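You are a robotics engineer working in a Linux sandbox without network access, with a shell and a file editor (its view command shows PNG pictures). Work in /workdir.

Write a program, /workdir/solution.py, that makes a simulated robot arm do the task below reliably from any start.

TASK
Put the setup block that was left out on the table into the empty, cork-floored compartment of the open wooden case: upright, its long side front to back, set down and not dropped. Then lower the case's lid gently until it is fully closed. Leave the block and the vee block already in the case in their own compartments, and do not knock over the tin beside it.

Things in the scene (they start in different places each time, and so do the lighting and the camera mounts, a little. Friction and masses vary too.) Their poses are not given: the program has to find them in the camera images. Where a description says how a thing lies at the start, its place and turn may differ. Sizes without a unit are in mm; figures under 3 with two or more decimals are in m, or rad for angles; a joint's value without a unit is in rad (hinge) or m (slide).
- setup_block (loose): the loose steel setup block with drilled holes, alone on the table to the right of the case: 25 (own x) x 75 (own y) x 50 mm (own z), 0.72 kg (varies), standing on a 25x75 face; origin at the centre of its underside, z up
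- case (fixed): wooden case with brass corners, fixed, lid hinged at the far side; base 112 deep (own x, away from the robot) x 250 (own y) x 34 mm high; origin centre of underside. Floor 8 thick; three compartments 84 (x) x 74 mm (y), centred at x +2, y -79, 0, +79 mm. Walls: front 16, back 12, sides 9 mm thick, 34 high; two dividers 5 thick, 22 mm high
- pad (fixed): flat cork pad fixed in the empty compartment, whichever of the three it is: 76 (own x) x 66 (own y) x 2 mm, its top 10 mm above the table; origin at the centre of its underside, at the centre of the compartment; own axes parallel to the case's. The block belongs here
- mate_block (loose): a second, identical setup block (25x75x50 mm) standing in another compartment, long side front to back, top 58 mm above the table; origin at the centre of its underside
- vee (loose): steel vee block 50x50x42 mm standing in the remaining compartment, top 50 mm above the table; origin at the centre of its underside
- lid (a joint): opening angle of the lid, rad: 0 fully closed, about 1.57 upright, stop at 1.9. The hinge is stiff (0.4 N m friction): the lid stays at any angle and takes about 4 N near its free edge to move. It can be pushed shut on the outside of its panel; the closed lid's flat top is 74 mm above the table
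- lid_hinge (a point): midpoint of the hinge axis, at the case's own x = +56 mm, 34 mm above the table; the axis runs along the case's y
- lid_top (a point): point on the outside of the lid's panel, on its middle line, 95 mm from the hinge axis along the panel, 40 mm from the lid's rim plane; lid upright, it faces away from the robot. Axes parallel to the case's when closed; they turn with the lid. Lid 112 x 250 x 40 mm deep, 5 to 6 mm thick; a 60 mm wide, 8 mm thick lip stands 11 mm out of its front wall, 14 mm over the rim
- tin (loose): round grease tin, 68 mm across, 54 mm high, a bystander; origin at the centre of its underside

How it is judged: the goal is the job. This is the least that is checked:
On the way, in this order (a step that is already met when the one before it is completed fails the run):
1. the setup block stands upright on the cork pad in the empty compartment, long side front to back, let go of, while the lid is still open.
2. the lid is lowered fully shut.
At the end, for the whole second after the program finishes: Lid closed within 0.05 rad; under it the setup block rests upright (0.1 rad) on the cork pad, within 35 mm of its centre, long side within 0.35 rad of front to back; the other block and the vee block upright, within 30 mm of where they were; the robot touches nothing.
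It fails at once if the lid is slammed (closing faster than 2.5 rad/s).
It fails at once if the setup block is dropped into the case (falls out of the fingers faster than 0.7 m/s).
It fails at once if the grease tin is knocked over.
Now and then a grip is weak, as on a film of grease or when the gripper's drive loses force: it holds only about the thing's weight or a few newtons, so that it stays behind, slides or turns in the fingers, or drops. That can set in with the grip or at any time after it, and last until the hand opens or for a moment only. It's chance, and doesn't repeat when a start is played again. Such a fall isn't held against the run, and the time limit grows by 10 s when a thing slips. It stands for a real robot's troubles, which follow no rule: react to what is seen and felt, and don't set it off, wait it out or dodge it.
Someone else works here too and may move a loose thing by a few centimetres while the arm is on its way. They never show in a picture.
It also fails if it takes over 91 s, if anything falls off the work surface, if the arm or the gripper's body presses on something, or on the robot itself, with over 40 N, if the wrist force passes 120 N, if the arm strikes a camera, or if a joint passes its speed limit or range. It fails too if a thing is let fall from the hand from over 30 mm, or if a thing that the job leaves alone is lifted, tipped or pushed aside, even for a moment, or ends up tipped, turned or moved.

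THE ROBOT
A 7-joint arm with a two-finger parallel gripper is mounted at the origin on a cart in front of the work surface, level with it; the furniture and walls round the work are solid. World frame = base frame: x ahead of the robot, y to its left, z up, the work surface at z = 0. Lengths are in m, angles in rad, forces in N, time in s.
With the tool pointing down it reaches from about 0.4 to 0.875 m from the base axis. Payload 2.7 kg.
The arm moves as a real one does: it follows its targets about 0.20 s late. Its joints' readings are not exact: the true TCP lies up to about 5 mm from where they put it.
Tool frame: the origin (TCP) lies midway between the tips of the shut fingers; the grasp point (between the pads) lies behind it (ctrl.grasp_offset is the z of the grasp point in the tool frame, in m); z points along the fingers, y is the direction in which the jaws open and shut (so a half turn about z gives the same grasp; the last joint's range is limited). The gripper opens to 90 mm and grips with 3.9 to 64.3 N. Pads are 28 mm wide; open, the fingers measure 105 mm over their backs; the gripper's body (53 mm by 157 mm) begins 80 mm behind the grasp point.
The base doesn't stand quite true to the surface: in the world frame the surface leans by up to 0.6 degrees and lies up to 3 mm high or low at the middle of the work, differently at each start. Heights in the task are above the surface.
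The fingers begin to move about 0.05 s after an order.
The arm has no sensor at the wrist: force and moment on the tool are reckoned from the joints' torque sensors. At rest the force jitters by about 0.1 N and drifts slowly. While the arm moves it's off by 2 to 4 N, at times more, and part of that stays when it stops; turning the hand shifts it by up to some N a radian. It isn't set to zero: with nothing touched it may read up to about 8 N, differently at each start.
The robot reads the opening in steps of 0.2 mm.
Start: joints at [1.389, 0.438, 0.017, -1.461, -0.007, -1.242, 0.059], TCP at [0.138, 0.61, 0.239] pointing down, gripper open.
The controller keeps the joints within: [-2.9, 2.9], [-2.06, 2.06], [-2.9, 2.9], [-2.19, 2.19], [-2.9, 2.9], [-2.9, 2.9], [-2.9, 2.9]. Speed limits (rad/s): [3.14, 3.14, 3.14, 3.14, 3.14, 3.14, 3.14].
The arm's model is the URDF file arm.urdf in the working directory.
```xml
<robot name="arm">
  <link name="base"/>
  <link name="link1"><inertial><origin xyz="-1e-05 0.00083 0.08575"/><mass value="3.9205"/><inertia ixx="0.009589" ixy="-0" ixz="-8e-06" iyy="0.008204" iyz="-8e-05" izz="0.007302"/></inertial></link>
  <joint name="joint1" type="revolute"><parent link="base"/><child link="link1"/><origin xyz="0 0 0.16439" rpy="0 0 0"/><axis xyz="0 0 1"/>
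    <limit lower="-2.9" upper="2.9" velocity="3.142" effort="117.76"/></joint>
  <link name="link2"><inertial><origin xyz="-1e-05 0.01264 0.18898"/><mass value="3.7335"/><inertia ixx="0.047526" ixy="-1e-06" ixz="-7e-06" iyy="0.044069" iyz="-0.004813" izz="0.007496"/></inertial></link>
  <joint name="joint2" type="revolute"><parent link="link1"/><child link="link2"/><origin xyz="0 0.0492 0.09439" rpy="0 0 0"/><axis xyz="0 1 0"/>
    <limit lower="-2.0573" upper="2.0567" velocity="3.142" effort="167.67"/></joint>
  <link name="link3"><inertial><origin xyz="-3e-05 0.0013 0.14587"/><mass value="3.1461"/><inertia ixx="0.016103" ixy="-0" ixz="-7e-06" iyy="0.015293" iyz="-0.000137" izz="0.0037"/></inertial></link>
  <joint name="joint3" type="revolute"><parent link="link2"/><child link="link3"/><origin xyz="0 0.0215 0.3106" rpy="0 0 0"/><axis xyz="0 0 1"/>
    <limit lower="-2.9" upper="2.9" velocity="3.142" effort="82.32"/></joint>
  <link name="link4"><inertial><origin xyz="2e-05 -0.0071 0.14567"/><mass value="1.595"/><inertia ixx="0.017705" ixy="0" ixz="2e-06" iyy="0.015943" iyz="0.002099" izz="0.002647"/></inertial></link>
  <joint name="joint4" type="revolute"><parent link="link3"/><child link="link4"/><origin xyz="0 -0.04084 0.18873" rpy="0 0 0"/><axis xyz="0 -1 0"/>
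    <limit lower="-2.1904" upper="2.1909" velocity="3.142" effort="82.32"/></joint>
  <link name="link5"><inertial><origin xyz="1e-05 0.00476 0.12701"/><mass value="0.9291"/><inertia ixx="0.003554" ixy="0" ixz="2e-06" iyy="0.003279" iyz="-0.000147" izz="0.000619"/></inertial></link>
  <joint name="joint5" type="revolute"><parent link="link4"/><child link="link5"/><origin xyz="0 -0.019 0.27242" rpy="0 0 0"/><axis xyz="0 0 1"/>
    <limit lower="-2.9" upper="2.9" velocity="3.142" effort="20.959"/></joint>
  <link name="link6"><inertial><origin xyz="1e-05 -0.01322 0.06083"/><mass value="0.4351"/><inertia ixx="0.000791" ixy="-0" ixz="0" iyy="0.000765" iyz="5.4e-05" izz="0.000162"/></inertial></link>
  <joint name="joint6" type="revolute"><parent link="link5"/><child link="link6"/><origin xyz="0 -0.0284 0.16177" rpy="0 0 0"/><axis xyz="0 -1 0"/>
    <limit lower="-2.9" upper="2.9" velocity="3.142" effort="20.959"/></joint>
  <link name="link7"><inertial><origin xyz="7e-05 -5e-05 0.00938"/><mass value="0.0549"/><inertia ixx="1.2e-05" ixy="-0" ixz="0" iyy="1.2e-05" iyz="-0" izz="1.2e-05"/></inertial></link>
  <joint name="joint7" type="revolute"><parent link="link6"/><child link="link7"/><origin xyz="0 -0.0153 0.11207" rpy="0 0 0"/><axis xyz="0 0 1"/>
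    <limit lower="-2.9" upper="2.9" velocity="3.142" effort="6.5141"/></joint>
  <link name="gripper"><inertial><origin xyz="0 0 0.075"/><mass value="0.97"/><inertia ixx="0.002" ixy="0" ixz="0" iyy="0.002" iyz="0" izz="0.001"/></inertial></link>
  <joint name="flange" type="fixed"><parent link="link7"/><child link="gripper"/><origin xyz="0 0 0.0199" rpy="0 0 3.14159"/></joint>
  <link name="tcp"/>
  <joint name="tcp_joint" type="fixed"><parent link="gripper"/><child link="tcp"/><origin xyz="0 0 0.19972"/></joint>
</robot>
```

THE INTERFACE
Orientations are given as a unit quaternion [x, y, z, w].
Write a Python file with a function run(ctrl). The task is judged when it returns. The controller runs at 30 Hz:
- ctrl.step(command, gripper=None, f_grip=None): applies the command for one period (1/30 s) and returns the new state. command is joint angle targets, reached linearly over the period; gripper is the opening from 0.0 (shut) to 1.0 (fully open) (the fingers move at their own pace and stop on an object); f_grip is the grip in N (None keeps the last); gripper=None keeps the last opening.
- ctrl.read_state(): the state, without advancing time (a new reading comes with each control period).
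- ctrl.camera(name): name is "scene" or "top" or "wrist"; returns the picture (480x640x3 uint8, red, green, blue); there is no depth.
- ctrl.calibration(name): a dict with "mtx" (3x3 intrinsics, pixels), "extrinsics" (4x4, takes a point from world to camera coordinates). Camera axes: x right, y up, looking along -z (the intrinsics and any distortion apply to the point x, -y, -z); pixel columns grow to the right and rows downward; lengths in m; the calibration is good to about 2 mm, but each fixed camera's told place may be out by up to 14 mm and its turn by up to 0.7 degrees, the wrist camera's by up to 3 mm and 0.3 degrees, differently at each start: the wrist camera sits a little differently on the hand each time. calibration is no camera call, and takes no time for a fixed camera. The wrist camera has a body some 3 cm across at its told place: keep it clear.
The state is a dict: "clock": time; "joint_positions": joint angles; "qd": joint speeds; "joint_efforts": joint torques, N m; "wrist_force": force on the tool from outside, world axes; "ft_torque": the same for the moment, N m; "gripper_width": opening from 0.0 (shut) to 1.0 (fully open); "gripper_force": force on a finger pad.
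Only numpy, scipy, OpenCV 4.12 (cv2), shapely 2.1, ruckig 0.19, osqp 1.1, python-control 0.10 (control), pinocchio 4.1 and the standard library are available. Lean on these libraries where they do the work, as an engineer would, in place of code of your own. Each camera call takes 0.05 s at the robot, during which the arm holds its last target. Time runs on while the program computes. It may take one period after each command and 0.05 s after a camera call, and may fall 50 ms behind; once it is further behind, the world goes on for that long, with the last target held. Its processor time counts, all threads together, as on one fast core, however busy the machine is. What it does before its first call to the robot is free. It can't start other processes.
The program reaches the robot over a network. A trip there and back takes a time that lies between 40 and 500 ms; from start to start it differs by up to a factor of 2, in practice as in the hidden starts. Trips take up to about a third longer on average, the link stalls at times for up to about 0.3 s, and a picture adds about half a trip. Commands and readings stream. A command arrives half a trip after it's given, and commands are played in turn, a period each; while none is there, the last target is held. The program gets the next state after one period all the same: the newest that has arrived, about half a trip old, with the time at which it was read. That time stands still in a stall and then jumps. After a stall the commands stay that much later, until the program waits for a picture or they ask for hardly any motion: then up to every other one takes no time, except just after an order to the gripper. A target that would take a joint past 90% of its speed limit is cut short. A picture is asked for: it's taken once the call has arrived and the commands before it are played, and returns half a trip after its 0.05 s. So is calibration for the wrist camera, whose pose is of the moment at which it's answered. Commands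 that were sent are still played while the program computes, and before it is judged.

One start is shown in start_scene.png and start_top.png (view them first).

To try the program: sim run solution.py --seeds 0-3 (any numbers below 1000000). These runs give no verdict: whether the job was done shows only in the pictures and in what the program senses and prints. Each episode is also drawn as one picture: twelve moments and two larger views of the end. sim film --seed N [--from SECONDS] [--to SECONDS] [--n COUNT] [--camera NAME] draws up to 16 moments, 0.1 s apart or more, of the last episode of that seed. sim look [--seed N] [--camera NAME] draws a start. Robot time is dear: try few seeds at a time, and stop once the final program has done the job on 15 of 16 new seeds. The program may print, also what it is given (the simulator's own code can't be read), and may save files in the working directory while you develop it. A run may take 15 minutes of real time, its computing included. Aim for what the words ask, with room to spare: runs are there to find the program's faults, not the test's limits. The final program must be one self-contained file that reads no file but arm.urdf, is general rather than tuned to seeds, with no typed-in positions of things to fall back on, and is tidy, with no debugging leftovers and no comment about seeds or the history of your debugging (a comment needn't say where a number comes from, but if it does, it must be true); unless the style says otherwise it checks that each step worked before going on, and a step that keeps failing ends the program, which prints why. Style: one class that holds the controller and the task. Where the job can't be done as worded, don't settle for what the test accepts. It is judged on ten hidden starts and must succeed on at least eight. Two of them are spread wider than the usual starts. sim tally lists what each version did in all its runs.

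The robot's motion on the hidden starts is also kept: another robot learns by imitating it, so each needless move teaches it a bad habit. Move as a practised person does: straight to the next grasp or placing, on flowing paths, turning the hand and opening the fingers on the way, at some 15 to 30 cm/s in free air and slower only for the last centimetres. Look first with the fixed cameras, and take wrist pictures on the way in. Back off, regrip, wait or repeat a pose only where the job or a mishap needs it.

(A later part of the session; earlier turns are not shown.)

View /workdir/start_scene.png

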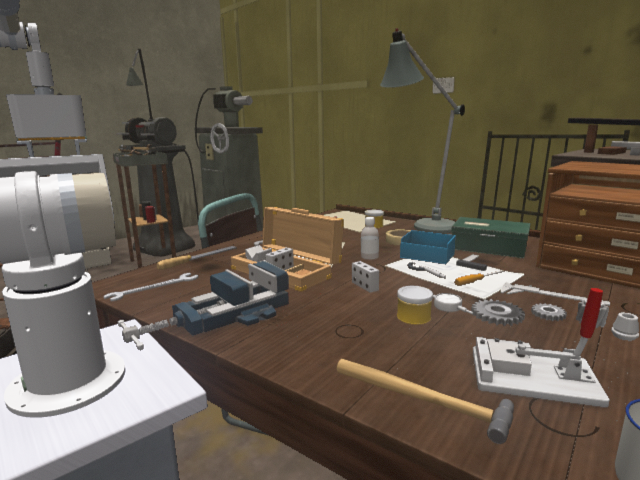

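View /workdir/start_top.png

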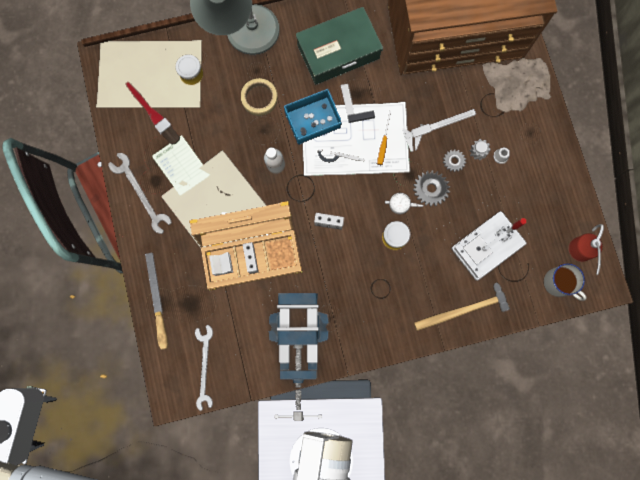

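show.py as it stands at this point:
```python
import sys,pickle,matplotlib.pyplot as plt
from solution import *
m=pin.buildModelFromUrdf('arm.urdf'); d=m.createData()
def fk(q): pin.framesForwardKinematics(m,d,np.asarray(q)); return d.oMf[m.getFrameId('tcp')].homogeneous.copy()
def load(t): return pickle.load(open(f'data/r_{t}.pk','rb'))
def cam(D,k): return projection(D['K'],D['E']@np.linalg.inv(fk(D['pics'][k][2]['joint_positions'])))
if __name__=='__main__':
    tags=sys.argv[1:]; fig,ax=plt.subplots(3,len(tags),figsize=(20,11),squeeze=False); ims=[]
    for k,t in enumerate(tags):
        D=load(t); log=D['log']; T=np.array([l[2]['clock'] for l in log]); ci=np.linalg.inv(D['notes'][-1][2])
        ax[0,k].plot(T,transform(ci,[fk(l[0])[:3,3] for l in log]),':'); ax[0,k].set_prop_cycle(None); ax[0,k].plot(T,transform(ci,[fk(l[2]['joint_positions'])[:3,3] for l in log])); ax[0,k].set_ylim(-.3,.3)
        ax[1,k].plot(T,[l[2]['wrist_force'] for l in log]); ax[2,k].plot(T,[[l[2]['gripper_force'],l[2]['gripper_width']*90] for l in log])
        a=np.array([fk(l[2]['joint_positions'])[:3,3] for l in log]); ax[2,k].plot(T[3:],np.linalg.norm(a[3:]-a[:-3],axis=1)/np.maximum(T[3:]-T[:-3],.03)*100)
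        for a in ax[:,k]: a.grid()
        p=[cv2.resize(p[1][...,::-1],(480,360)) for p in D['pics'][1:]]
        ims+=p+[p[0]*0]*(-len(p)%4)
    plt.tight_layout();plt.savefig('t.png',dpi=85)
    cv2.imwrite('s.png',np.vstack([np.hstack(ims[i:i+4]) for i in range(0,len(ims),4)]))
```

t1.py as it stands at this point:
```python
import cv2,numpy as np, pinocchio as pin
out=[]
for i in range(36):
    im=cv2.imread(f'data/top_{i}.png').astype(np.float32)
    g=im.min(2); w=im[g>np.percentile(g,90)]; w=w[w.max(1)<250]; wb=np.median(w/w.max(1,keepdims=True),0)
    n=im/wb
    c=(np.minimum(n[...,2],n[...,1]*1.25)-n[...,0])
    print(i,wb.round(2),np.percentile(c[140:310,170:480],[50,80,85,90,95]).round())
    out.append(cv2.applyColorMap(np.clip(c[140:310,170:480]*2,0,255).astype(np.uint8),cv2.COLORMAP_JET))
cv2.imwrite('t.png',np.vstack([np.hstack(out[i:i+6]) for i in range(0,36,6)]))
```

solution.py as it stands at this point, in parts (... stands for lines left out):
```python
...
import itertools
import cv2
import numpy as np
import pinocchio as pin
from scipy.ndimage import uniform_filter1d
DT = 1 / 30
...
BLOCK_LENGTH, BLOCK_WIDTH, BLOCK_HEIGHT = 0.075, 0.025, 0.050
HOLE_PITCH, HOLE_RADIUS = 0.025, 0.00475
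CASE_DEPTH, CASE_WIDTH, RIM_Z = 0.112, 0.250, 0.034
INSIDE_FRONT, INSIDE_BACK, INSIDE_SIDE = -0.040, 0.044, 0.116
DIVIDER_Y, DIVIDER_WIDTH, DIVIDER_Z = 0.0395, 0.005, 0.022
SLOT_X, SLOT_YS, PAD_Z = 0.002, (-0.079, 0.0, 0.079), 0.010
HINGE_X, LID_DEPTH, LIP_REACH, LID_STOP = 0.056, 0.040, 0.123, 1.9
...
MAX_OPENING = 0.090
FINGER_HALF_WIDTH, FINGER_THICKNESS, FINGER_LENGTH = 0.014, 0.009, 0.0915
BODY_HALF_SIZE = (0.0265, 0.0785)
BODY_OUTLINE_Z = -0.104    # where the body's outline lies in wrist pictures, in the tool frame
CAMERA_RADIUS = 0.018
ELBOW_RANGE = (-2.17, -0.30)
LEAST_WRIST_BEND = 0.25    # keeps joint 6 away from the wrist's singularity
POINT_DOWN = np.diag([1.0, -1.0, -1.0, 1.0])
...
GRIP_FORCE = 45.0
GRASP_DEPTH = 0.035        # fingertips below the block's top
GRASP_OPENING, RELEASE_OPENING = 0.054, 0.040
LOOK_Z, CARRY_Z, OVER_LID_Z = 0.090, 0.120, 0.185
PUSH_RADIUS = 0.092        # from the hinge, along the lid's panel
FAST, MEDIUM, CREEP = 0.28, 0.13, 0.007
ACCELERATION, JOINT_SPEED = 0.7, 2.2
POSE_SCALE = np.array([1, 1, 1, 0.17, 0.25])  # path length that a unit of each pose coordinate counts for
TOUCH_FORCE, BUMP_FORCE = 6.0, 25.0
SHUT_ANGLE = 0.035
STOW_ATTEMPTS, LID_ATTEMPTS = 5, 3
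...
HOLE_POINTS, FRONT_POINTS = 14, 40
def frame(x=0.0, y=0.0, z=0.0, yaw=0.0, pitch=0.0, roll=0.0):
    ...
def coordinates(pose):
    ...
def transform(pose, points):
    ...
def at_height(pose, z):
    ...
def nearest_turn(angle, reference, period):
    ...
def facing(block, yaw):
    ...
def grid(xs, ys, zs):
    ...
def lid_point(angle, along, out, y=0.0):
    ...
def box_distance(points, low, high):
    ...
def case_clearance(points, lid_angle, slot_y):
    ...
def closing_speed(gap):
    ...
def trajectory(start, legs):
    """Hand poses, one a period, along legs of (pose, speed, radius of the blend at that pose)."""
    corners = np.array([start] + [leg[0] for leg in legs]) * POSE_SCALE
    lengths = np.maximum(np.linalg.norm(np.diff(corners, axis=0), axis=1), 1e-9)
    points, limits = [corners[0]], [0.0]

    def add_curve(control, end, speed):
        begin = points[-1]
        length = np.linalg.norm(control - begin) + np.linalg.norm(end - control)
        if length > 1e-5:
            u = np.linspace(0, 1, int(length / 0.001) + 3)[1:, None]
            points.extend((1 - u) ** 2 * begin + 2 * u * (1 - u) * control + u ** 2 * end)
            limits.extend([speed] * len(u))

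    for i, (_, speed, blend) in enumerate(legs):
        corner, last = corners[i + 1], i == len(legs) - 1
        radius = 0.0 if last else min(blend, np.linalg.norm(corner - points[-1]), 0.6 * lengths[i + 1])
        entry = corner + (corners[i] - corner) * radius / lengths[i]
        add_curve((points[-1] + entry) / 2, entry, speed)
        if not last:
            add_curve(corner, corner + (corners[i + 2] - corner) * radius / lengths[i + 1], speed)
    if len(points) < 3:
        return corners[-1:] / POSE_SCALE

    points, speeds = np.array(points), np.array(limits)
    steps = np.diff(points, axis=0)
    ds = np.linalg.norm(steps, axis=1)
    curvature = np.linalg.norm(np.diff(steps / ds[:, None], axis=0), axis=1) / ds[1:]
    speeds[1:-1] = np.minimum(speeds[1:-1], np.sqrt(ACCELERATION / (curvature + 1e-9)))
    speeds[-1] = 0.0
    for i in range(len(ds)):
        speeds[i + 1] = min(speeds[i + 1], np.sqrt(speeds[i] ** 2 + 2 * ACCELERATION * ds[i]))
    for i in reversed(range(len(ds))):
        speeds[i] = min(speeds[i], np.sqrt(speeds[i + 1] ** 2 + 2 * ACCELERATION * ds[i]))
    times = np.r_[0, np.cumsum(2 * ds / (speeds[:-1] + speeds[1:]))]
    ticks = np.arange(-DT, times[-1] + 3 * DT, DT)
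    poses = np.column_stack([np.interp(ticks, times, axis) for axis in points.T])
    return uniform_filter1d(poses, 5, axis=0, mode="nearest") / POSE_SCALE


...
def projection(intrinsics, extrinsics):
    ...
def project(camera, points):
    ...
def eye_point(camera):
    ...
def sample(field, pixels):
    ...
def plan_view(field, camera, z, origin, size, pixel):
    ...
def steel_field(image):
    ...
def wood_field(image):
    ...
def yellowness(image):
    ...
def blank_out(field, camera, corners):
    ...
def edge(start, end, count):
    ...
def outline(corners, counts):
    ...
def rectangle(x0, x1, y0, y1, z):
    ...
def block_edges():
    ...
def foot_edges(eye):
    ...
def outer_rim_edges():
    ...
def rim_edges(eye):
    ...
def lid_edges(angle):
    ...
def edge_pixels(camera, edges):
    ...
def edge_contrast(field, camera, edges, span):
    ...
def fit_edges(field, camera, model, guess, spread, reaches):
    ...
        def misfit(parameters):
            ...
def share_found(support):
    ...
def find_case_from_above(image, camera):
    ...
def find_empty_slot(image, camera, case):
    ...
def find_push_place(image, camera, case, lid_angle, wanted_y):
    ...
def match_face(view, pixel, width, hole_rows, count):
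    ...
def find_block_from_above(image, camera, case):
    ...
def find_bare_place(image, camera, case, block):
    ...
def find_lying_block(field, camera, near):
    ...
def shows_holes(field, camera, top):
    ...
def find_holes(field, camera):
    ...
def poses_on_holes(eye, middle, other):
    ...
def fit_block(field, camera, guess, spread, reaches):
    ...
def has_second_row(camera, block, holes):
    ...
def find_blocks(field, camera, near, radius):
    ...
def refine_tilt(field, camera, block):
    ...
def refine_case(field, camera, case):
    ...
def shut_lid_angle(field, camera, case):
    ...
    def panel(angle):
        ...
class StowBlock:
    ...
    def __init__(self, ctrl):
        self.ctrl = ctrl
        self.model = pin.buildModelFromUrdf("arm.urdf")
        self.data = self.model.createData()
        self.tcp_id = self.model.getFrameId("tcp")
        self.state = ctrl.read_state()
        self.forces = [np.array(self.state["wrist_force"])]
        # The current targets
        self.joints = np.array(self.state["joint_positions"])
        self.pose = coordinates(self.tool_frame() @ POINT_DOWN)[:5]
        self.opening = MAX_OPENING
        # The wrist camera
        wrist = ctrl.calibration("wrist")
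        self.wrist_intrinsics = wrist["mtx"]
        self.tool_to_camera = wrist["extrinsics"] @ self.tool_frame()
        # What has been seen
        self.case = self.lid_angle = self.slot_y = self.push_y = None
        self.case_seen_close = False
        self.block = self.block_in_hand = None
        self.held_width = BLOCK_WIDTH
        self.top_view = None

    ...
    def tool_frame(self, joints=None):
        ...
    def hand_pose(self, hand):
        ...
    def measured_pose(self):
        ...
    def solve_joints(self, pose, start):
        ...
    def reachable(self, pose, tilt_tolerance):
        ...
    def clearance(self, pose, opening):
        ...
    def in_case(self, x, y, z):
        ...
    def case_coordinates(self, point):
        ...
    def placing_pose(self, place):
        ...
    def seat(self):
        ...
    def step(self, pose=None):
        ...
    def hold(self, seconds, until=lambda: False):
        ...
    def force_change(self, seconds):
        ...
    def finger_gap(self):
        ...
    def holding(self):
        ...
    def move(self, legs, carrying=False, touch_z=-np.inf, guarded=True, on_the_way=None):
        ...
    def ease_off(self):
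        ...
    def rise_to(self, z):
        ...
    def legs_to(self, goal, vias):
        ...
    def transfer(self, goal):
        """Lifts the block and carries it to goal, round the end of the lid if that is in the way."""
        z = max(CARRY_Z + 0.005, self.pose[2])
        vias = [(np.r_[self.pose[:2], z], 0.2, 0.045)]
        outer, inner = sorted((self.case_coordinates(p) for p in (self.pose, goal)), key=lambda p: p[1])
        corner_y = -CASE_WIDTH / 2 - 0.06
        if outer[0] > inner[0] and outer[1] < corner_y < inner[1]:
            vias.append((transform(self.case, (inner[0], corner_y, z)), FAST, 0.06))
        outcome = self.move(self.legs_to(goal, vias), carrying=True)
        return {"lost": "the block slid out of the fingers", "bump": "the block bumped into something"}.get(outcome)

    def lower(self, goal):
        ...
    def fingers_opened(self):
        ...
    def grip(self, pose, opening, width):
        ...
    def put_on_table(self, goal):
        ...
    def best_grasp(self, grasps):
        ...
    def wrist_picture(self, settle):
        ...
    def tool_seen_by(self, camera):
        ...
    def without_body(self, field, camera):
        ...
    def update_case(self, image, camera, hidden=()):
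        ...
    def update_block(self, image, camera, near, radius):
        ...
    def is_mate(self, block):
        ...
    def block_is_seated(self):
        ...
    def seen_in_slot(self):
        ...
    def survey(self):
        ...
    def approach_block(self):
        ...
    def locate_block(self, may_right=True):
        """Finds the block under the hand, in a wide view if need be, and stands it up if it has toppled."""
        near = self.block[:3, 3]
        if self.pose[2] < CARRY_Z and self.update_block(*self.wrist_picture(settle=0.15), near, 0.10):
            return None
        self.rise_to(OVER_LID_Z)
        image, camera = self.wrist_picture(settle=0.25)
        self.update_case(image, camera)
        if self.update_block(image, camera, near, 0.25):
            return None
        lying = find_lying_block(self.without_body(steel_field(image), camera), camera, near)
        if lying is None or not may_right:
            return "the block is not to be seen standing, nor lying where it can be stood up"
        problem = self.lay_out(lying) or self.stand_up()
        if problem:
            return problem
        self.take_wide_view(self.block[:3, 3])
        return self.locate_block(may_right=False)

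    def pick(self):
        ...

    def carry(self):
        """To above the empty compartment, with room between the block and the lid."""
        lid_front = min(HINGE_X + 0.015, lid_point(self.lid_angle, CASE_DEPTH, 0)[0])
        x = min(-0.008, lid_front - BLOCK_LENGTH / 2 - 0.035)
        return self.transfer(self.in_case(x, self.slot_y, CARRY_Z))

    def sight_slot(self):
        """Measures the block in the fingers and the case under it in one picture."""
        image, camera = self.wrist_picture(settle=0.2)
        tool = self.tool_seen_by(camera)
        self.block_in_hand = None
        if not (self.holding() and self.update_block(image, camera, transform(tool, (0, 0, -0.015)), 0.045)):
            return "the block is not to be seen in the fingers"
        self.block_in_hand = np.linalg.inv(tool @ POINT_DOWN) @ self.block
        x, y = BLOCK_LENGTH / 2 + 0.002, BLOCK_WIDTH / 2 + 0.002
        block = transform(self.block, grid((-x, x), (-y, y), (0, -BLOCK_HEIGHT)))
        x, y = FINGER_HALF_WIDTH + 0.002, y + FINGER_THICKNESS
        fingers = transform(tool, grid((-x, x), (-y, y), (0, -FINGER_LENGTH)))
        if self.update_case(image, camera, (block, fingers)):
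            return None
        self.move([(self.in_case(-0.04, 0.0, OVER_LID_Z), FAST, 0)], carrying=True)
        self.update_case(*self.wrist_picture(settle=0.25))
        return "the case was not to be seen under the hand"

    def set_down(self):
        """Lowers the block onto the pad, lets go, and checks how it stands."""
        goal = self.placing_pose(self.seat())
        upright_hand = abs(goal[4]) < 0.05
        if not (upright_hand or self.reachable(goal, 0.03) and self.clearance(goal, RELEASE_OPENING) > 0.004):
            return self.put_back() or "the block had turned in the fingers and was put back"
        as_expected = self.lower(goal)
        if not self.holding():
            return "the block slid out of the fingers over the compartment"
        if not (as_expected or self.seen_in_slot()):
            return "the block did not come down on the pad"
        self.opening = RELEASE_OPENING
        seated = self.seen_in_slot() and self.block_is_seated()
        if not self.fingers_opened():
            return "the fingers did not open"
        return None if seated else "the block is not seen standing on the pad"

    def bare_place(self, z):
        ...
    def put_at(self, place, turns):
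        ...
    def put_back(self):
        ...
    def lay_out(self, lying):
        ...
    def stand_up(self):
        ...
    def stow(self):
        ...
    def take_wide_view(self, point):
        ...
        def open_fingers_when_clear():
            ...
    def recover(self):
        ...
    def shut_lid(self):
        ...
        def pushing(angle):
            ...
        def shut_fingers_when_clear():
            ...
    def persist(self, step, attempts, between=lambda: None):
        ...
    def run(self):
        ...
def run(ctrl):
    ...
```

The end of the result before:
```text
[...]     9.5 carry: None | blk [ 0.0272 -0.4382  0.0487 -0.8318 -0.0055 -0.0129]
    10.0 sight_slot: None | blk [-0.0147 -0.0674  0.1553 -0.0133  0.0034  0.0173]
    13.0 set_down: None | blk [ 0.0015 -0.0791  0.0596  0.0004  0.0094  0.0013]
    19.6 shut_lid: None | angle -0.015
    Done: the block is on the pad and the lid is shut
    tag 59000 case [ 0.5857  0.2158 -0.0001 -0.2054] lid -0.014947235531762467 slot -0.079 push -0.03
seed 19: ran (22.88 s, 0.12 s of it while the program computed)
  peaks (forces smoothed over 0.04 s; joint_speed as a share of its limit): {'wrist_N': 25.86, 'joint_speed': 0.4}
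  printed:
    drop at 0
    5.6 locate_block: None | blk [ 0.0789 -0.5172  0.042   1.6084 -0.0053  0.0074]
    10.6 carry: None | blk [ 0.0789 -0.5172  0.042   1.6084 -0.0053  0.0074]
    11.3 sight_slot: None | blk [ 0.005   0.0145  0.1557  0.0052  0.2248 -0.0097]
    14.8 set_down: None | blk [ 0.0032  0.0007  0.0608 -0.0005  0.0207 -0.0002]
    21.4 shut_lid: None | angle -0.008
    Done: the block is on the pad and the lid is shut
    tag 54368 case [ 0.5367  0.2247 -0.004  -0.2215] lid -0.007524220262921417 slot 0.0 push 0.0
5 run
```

```bash
cd /workdir; python - <<'E'
exec(open('ed.py').read())
R("    ds = np.linalg.norm(steps, axis=1)\n","    ds = np.maximum(np.linalg.norm(steps, axis=1), 1e-7)\n")
R('''    def sight_slot(self):
''','''    def measure_over_case(self):
''')
R('''        self.block_in_hand = None
        if not (self.holding() and''','''        if not (self.holding() and''')
between("        if self.update_case(image, camera, (block, fingers)):","    def set_down",'''        return None if self.update_case(image, camera, (block, fingers)) else "the case is not to be seen"

    def sight_slot(self):
        """Takes the measures for setting down, from higher up if the close view fails."""
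        problem = self.measure_over_case()
        if problem and self.holding():
            self.move([(self.in_case(-0.04, 0.0, OVER_LID_Z), FAST, 0)], carrying=True)
            problem = self.measure_over_case()
        return problem

''')
save()
E
for s in $(seq 36 115); do p=$(sim look --seed $s --camera top | cut -d' ' -f2); mv $p data/top_$s.png; done
cat > t12.py <<'E'
from show import *
import solution as S
D=load(55744); c=projection(D['top']['mtx'],D['top']['extrinsics']); out=[]; rows=[]
mf=S.match_face; sc=[]
def spy(*a):
    r=mf(*a[:-1],2); sc.append((r[0][0],r[1][0])); return r[:1]
S.match_face=spy
for i in range(36,116):
    im=cv2.imread(f'data/top_{i}.png')[...,::-1].copy(); case,a=find_case_from_above(im,c); b=find_block_from_above(im,c,case); s=find_empty_slot(im,c,case); y=find_push_place(im,c,case,a,s/2)
    rows.append([i,*coordinates(case)[[0,1,3]],a,np.hypot(*b[:2,3]),*transform(np.linalg.inv(case),b[:3,3])[:2],*sc[-1]])
    for p in ([lid_point(a,.112,.04)[0]+.03,y,.12],[0,s,.01]): cv2.circle(im,tuple(project(c,transform(case,p)).astype(int)),5,(0,255,0),-1)
    cv2.circle(im,tuple(project(c,b[:3,3]).astype(int)),4,(255,0,0),-1); cv2.putText(im,str(i),(440,300),0,.6,(255,255,0))
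    out.append(cv2.resize(im[125:305,160:480,::-1],(240,135),interpolation=cv2.INTER_AREA))
cv2.imwrite('t.png',np.vstack([np.hstack(out[i:i+8]) for i in range(0,80,8)]))
r=np.array(rows); np.set_printoptions(precision=3,suppress=True,linewidth=160); print(r.min(0),r[r.argmin(0),0],r.max(0),r[r.argmax(0),0],sep='\n')
print(trajectory(np.array([.5,0,.12,0,0]),[(np.array([.5,0,.125,0,0]),.2,.045),(np.array([.5,0,.12,0,0]),.2,0)])[:,2])
E
python t12.py; python -m pyflakes solution.py; awk 'length>120' solution.py; wc -l solution.py
```

View /workdir/t.png

```text
[36.     0.445  0.004 -0.247  1.56   0.416 -0.225 -0.517  0.896  0.657]
[ 36. 112.  38.  79.  77. 109.  73.  37. 112.  72.]
[115.      0.603   0.287   0.257   1.77    0.638   0.233  -0.167   0.982   0.786]
[115. 113.  90.  44. 111.  48. 112.  65.  73.  78.]
[0.12  0.12  0.121 0.122 0.122 0.122 0.122 0.122 0.121 0.12  0.12  0.12  0.12 ]
1072 solution.py
```

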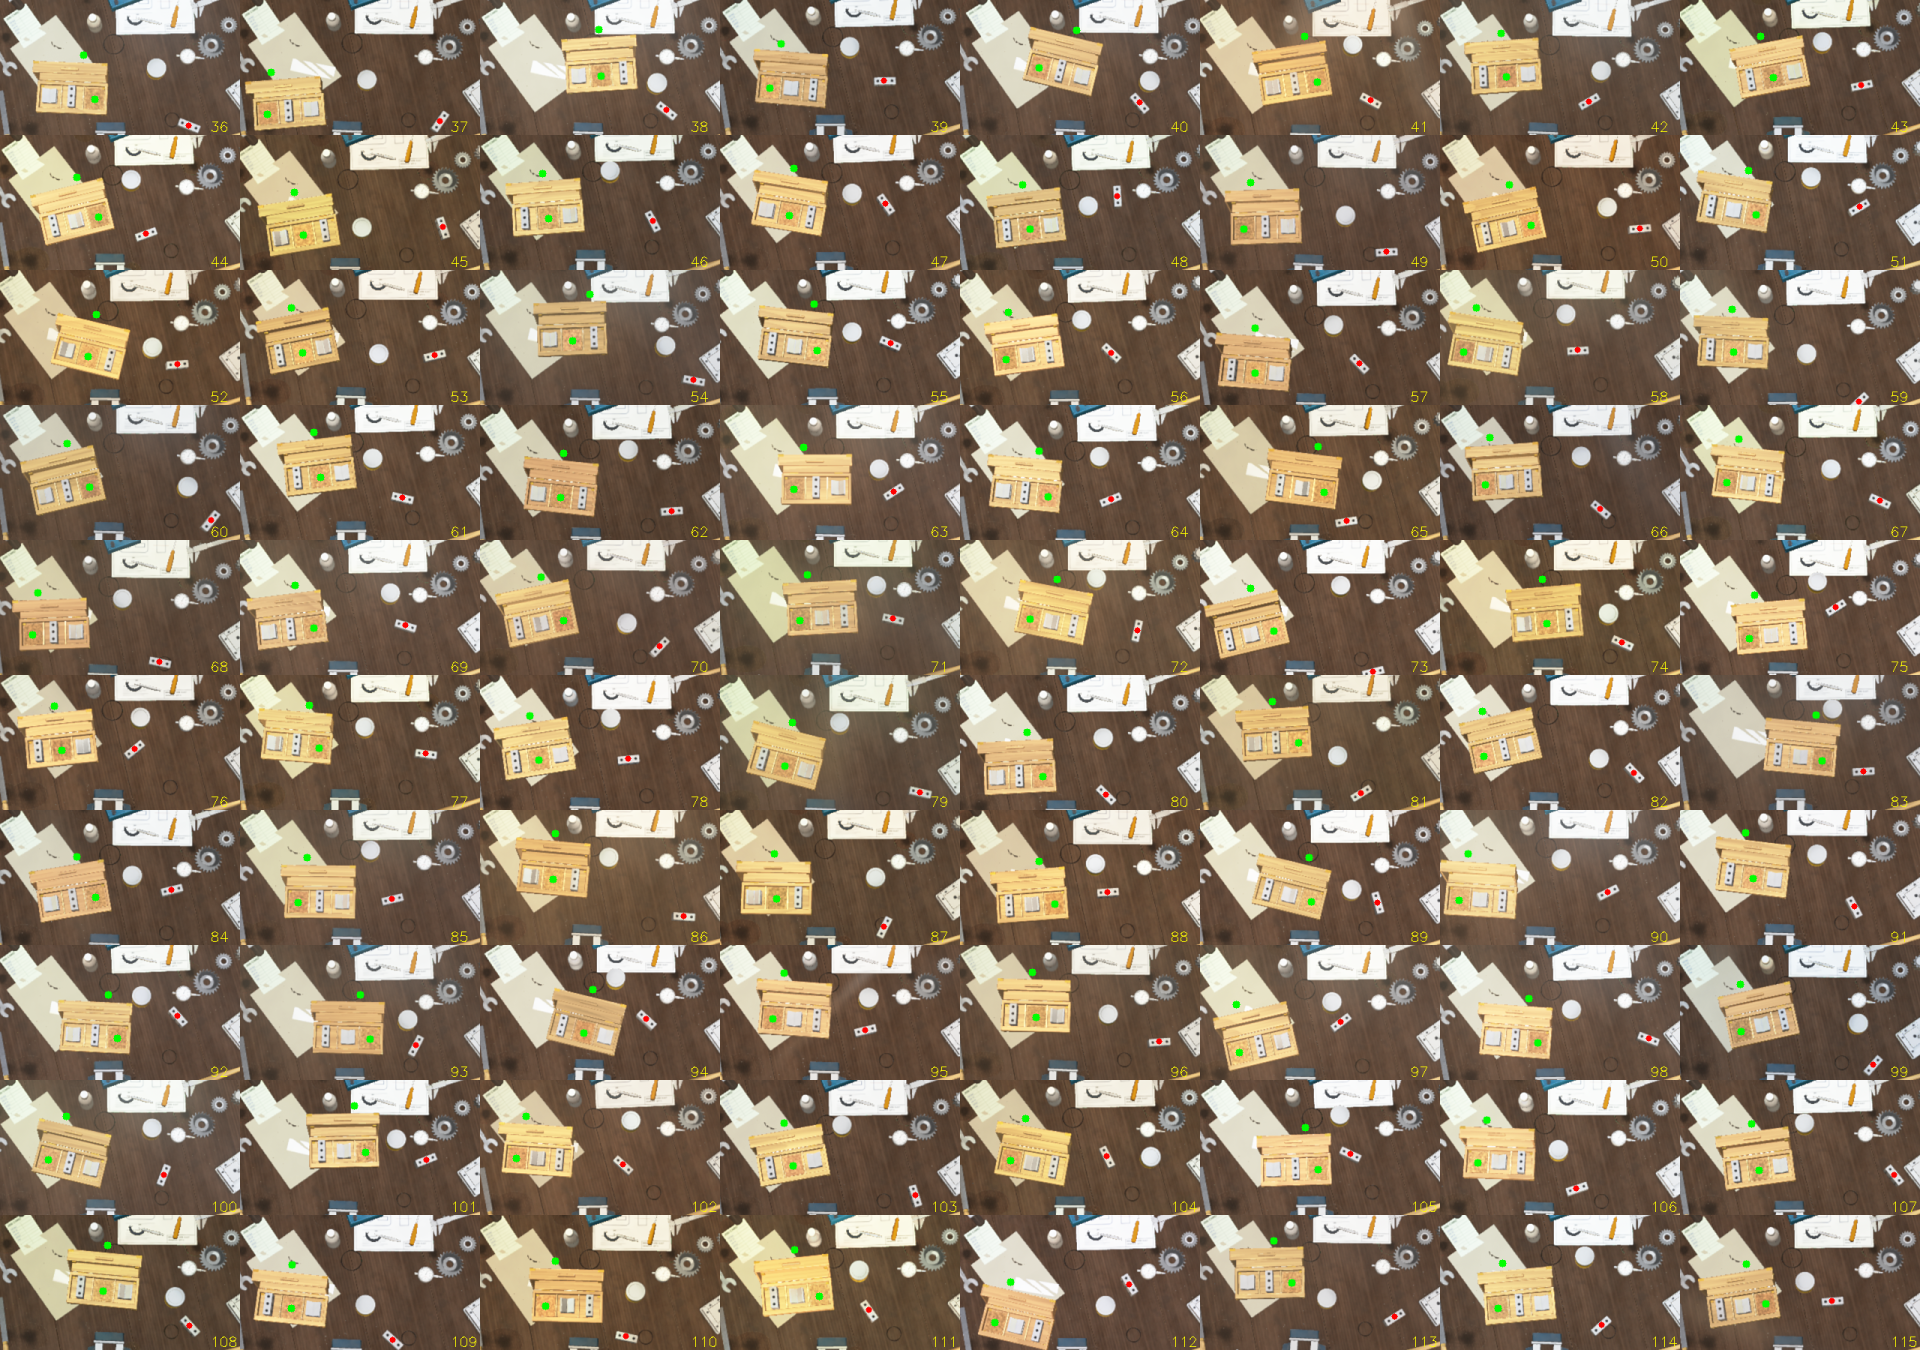

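```bash
cd /workdir; python - <<'E'
exec(open('ed.py').read())
R('''        corner_y = -CASE_WIDTH / 2 - 0.06
        if outer[0] > inner[0] and outer[1] < corner_y < inner[1]:
''','''        if outer[0] > inner[0] + 0.02 and outer[1] < -CASE_WIDTH / 2 < inner[1]:
            corner_y = max(outer[1], -CASE_WIDTH / 2 - 0.085)
''')
R('''near, 0.10):
            return None
''','''near, 0.10):
            # The block's shift is partly the top camera's error, which the case shares.
            self.case = frame(*0.5 * (self.block[:2, 3] - near[:2])) @ self.case
            return None
''')
save()
E
python mkdev.py; for s in 65 105 109 112 94; do sim run dev.py --seeds $s | grep -v "approach_b\|pick: None\|carry: None\|drawn\|1 run"; done
```

```text
seed 65: ran (19.81 s, 0.07 s of it while the program computed)
  peaks (forces smoothed over 0.04 s; joint_speed as a share of its limit): {'wrist_N': 21.99, 'joint_speed': 0.4}; upsets: ['setup_block was moved 23 mm at 4.2 s']
  printed:
    0.0 survey: None | blk [-0.0975 -0.1675  0.05    1.8326 -0.      0.    ]
    5.0 locate_block: None | blk [-0.092  -0.161   0.0447 -1.2834 -0.001  -0.0341]
    9.1 sight_slot: None | blk [-0.0006 -0.0686  0.162  -0.0186 -0.0028 -0.0127]
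    12.0 set_down: None | blk [ 0.0022 -0.0791  0.0608 -0.0007  0.0218 -0.0011]
    18.4 shut_lid: None | angle -0.003
    Done: the block is on the pad and the lid is shut
    tag 55402 case [ 0.5495  0.0586 -0.0049 -0.1299] lid -0.0027173680498472352 slot -0.079 push -0.039999999999999994
seed 105: ran (20.91 s, 0.07 s of it while the program computed)
  peaks (forces smoothed over 0.04 s; joint_speed as a share of its limit): {'wrist_N': 33.81, 'joint_speed': 0.48}; upsets: ['setup_block was moved 29 mm at 4.1 s']
  printed:
    0.0 survey: None | blk [ 0.0475 -0.195   0.05    1.0472 -0.      0.    ]
    5.0 locate_block: None | blk [ 0.0526 -0.1971  0.0448  1.1105  0.0178  0.0164]
    9.4 sight_slot: None | blk [ 0.0114 -0.0617  0.163  -0.0042  0.0042  0.0238]
    13.0 set_down: None | blk [ 0.0023 -0.0791  0.0602 -0.0022  0.0269  0.0019]
    19.5 shut_lid: None | angle 0.012
    Done: the block is on the pad and the lid is shut
    tag 53429 case [ 0.5204  0.1007 -0.0013  0.0066] lid 0.011786899402414725 slot -0.079 push -0.039999999999999994
seed 109: ran (24.62 s, 0.07 s of it while the program computed)
  peaks (forces smoothed over 0.04 s; joint_speed as a share of its limit): {'wrist_N': 22.67, 'joint_speed': 0.37}
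  printed:
    0.0 survey: None | blk [-0.08   -0.365   0.05    0.9163 -0.      0.    ]
    4.5 locate_block: None | blk [-0.0786 -0.3536  0.0501  0.9178 -0.0132 -0.0073]
    7.1 carry: the block slid out of the fingers | blk [-0.0786 -0.3536  0.0501  0.9178 -0.0132 -0.0073]
    Try 1 failed: the block slid out of the fingers
    8.0 recover: None | blk [-0.0827 -0.3536  0.05    0.0766 -0.      0.    ]
    8.6 locate_block: None | blk [-0.0818 -0.3549  0.0491  0.9158  0.014  -0.001 ]
    13.8 sight_slot: None | blk [-0.0158 -0.017   0.1594  0.021   0.009   0.0073]
    16.9 set_down: None | blk [ 0.0021  0.0003  0.0602 -0.0006  0.0081  0.0009]
    23.2 shut_lid: None | angle -0.007
    Done: the block is on the pad and the lid is shut
    tag 52739 case [ 0.5346  0.2457 -0.0038 -0.0907] lid -0.006864960807211556 slot 0.0 push 0.0
seed 112: ran (24.42 s, 0.17 s of it while the program computed)
  peaks (forces smoothed over 0.04 s; joint_speed as a share of its limit): {'wrist_N': 26.42, 'joint_speed': 0.3}
  printed:
    0.0 survey: None | blk [ 0.2375 -0.36    0.05    0.7854 -0.      0.    ]
    4.8 locate_block: None | blk [ 0.2345 -0.3722  0.044   0.7512  0.002  -0.0024]
    10.2 sight_slot: None | blk [-0.0142  0.0862  0.1571  0.0038  0.0027  0.0139]
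    14.7 set_down: the block is not seen standing on the pad | blk [ 0.0018  0.0795  0.0526  0.0002  0.0064 -0.0012]
    Try 1 failed: the block is not seen standing on the pad
    15.9 recover: None | blk [ 0.0025  0.0799  0.0502  0.2366 -0.      0.    ]
    16.7 locate_block: None | blk [ 0.0051  0.0789  0.0586 -0.0009  0.0017 -0.006 ]
    23.0 shut_lid: None | angle -0.010
    Done: the block is on the pad and the lid is shut
    tag 47476 case [ 0.4686  0.2472 -0.007  -0.2359] lid -0.009658108163892894 slot 0.079 push 0.04000000000000001
seed 94: ran (20.72 s, 0.07 s of it while the program computed)
  peaks (forces smoothed over 0.04 s; joint_speed as a share of its limit): {'wrist_N': 35.43, 'joint_speed': 0.41}; upsets: ['setup_block was moved 22 mm at 4.2 s']
  printed:
    0.0 survey: None | blk [ 0.095  -0.205   0.05    1.0472 -0.      0.    ]
    5.1 locate_block: None | blk [ 0.1059 -0.2119  0.0419  1.0623 -0.0007  0.0088]
    9.9 sight_slot: None | blk [-0.0018 -0.0151  0.1655 -0.0101 -0.0047  0.0084]
    12.9 set_down: None | blk [0.0023 0.0003 0.061  0.0015 0.0097 0.0016]
    19.3 shut_lid: None | angle -0.003
    Done: the block is on the pad and the lid is shut
    tag 51646 case [ 0.523   0.0748 -0.006  -0.2278] lid -0.0027354924943369745 slot 0.0 push 0.0
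```

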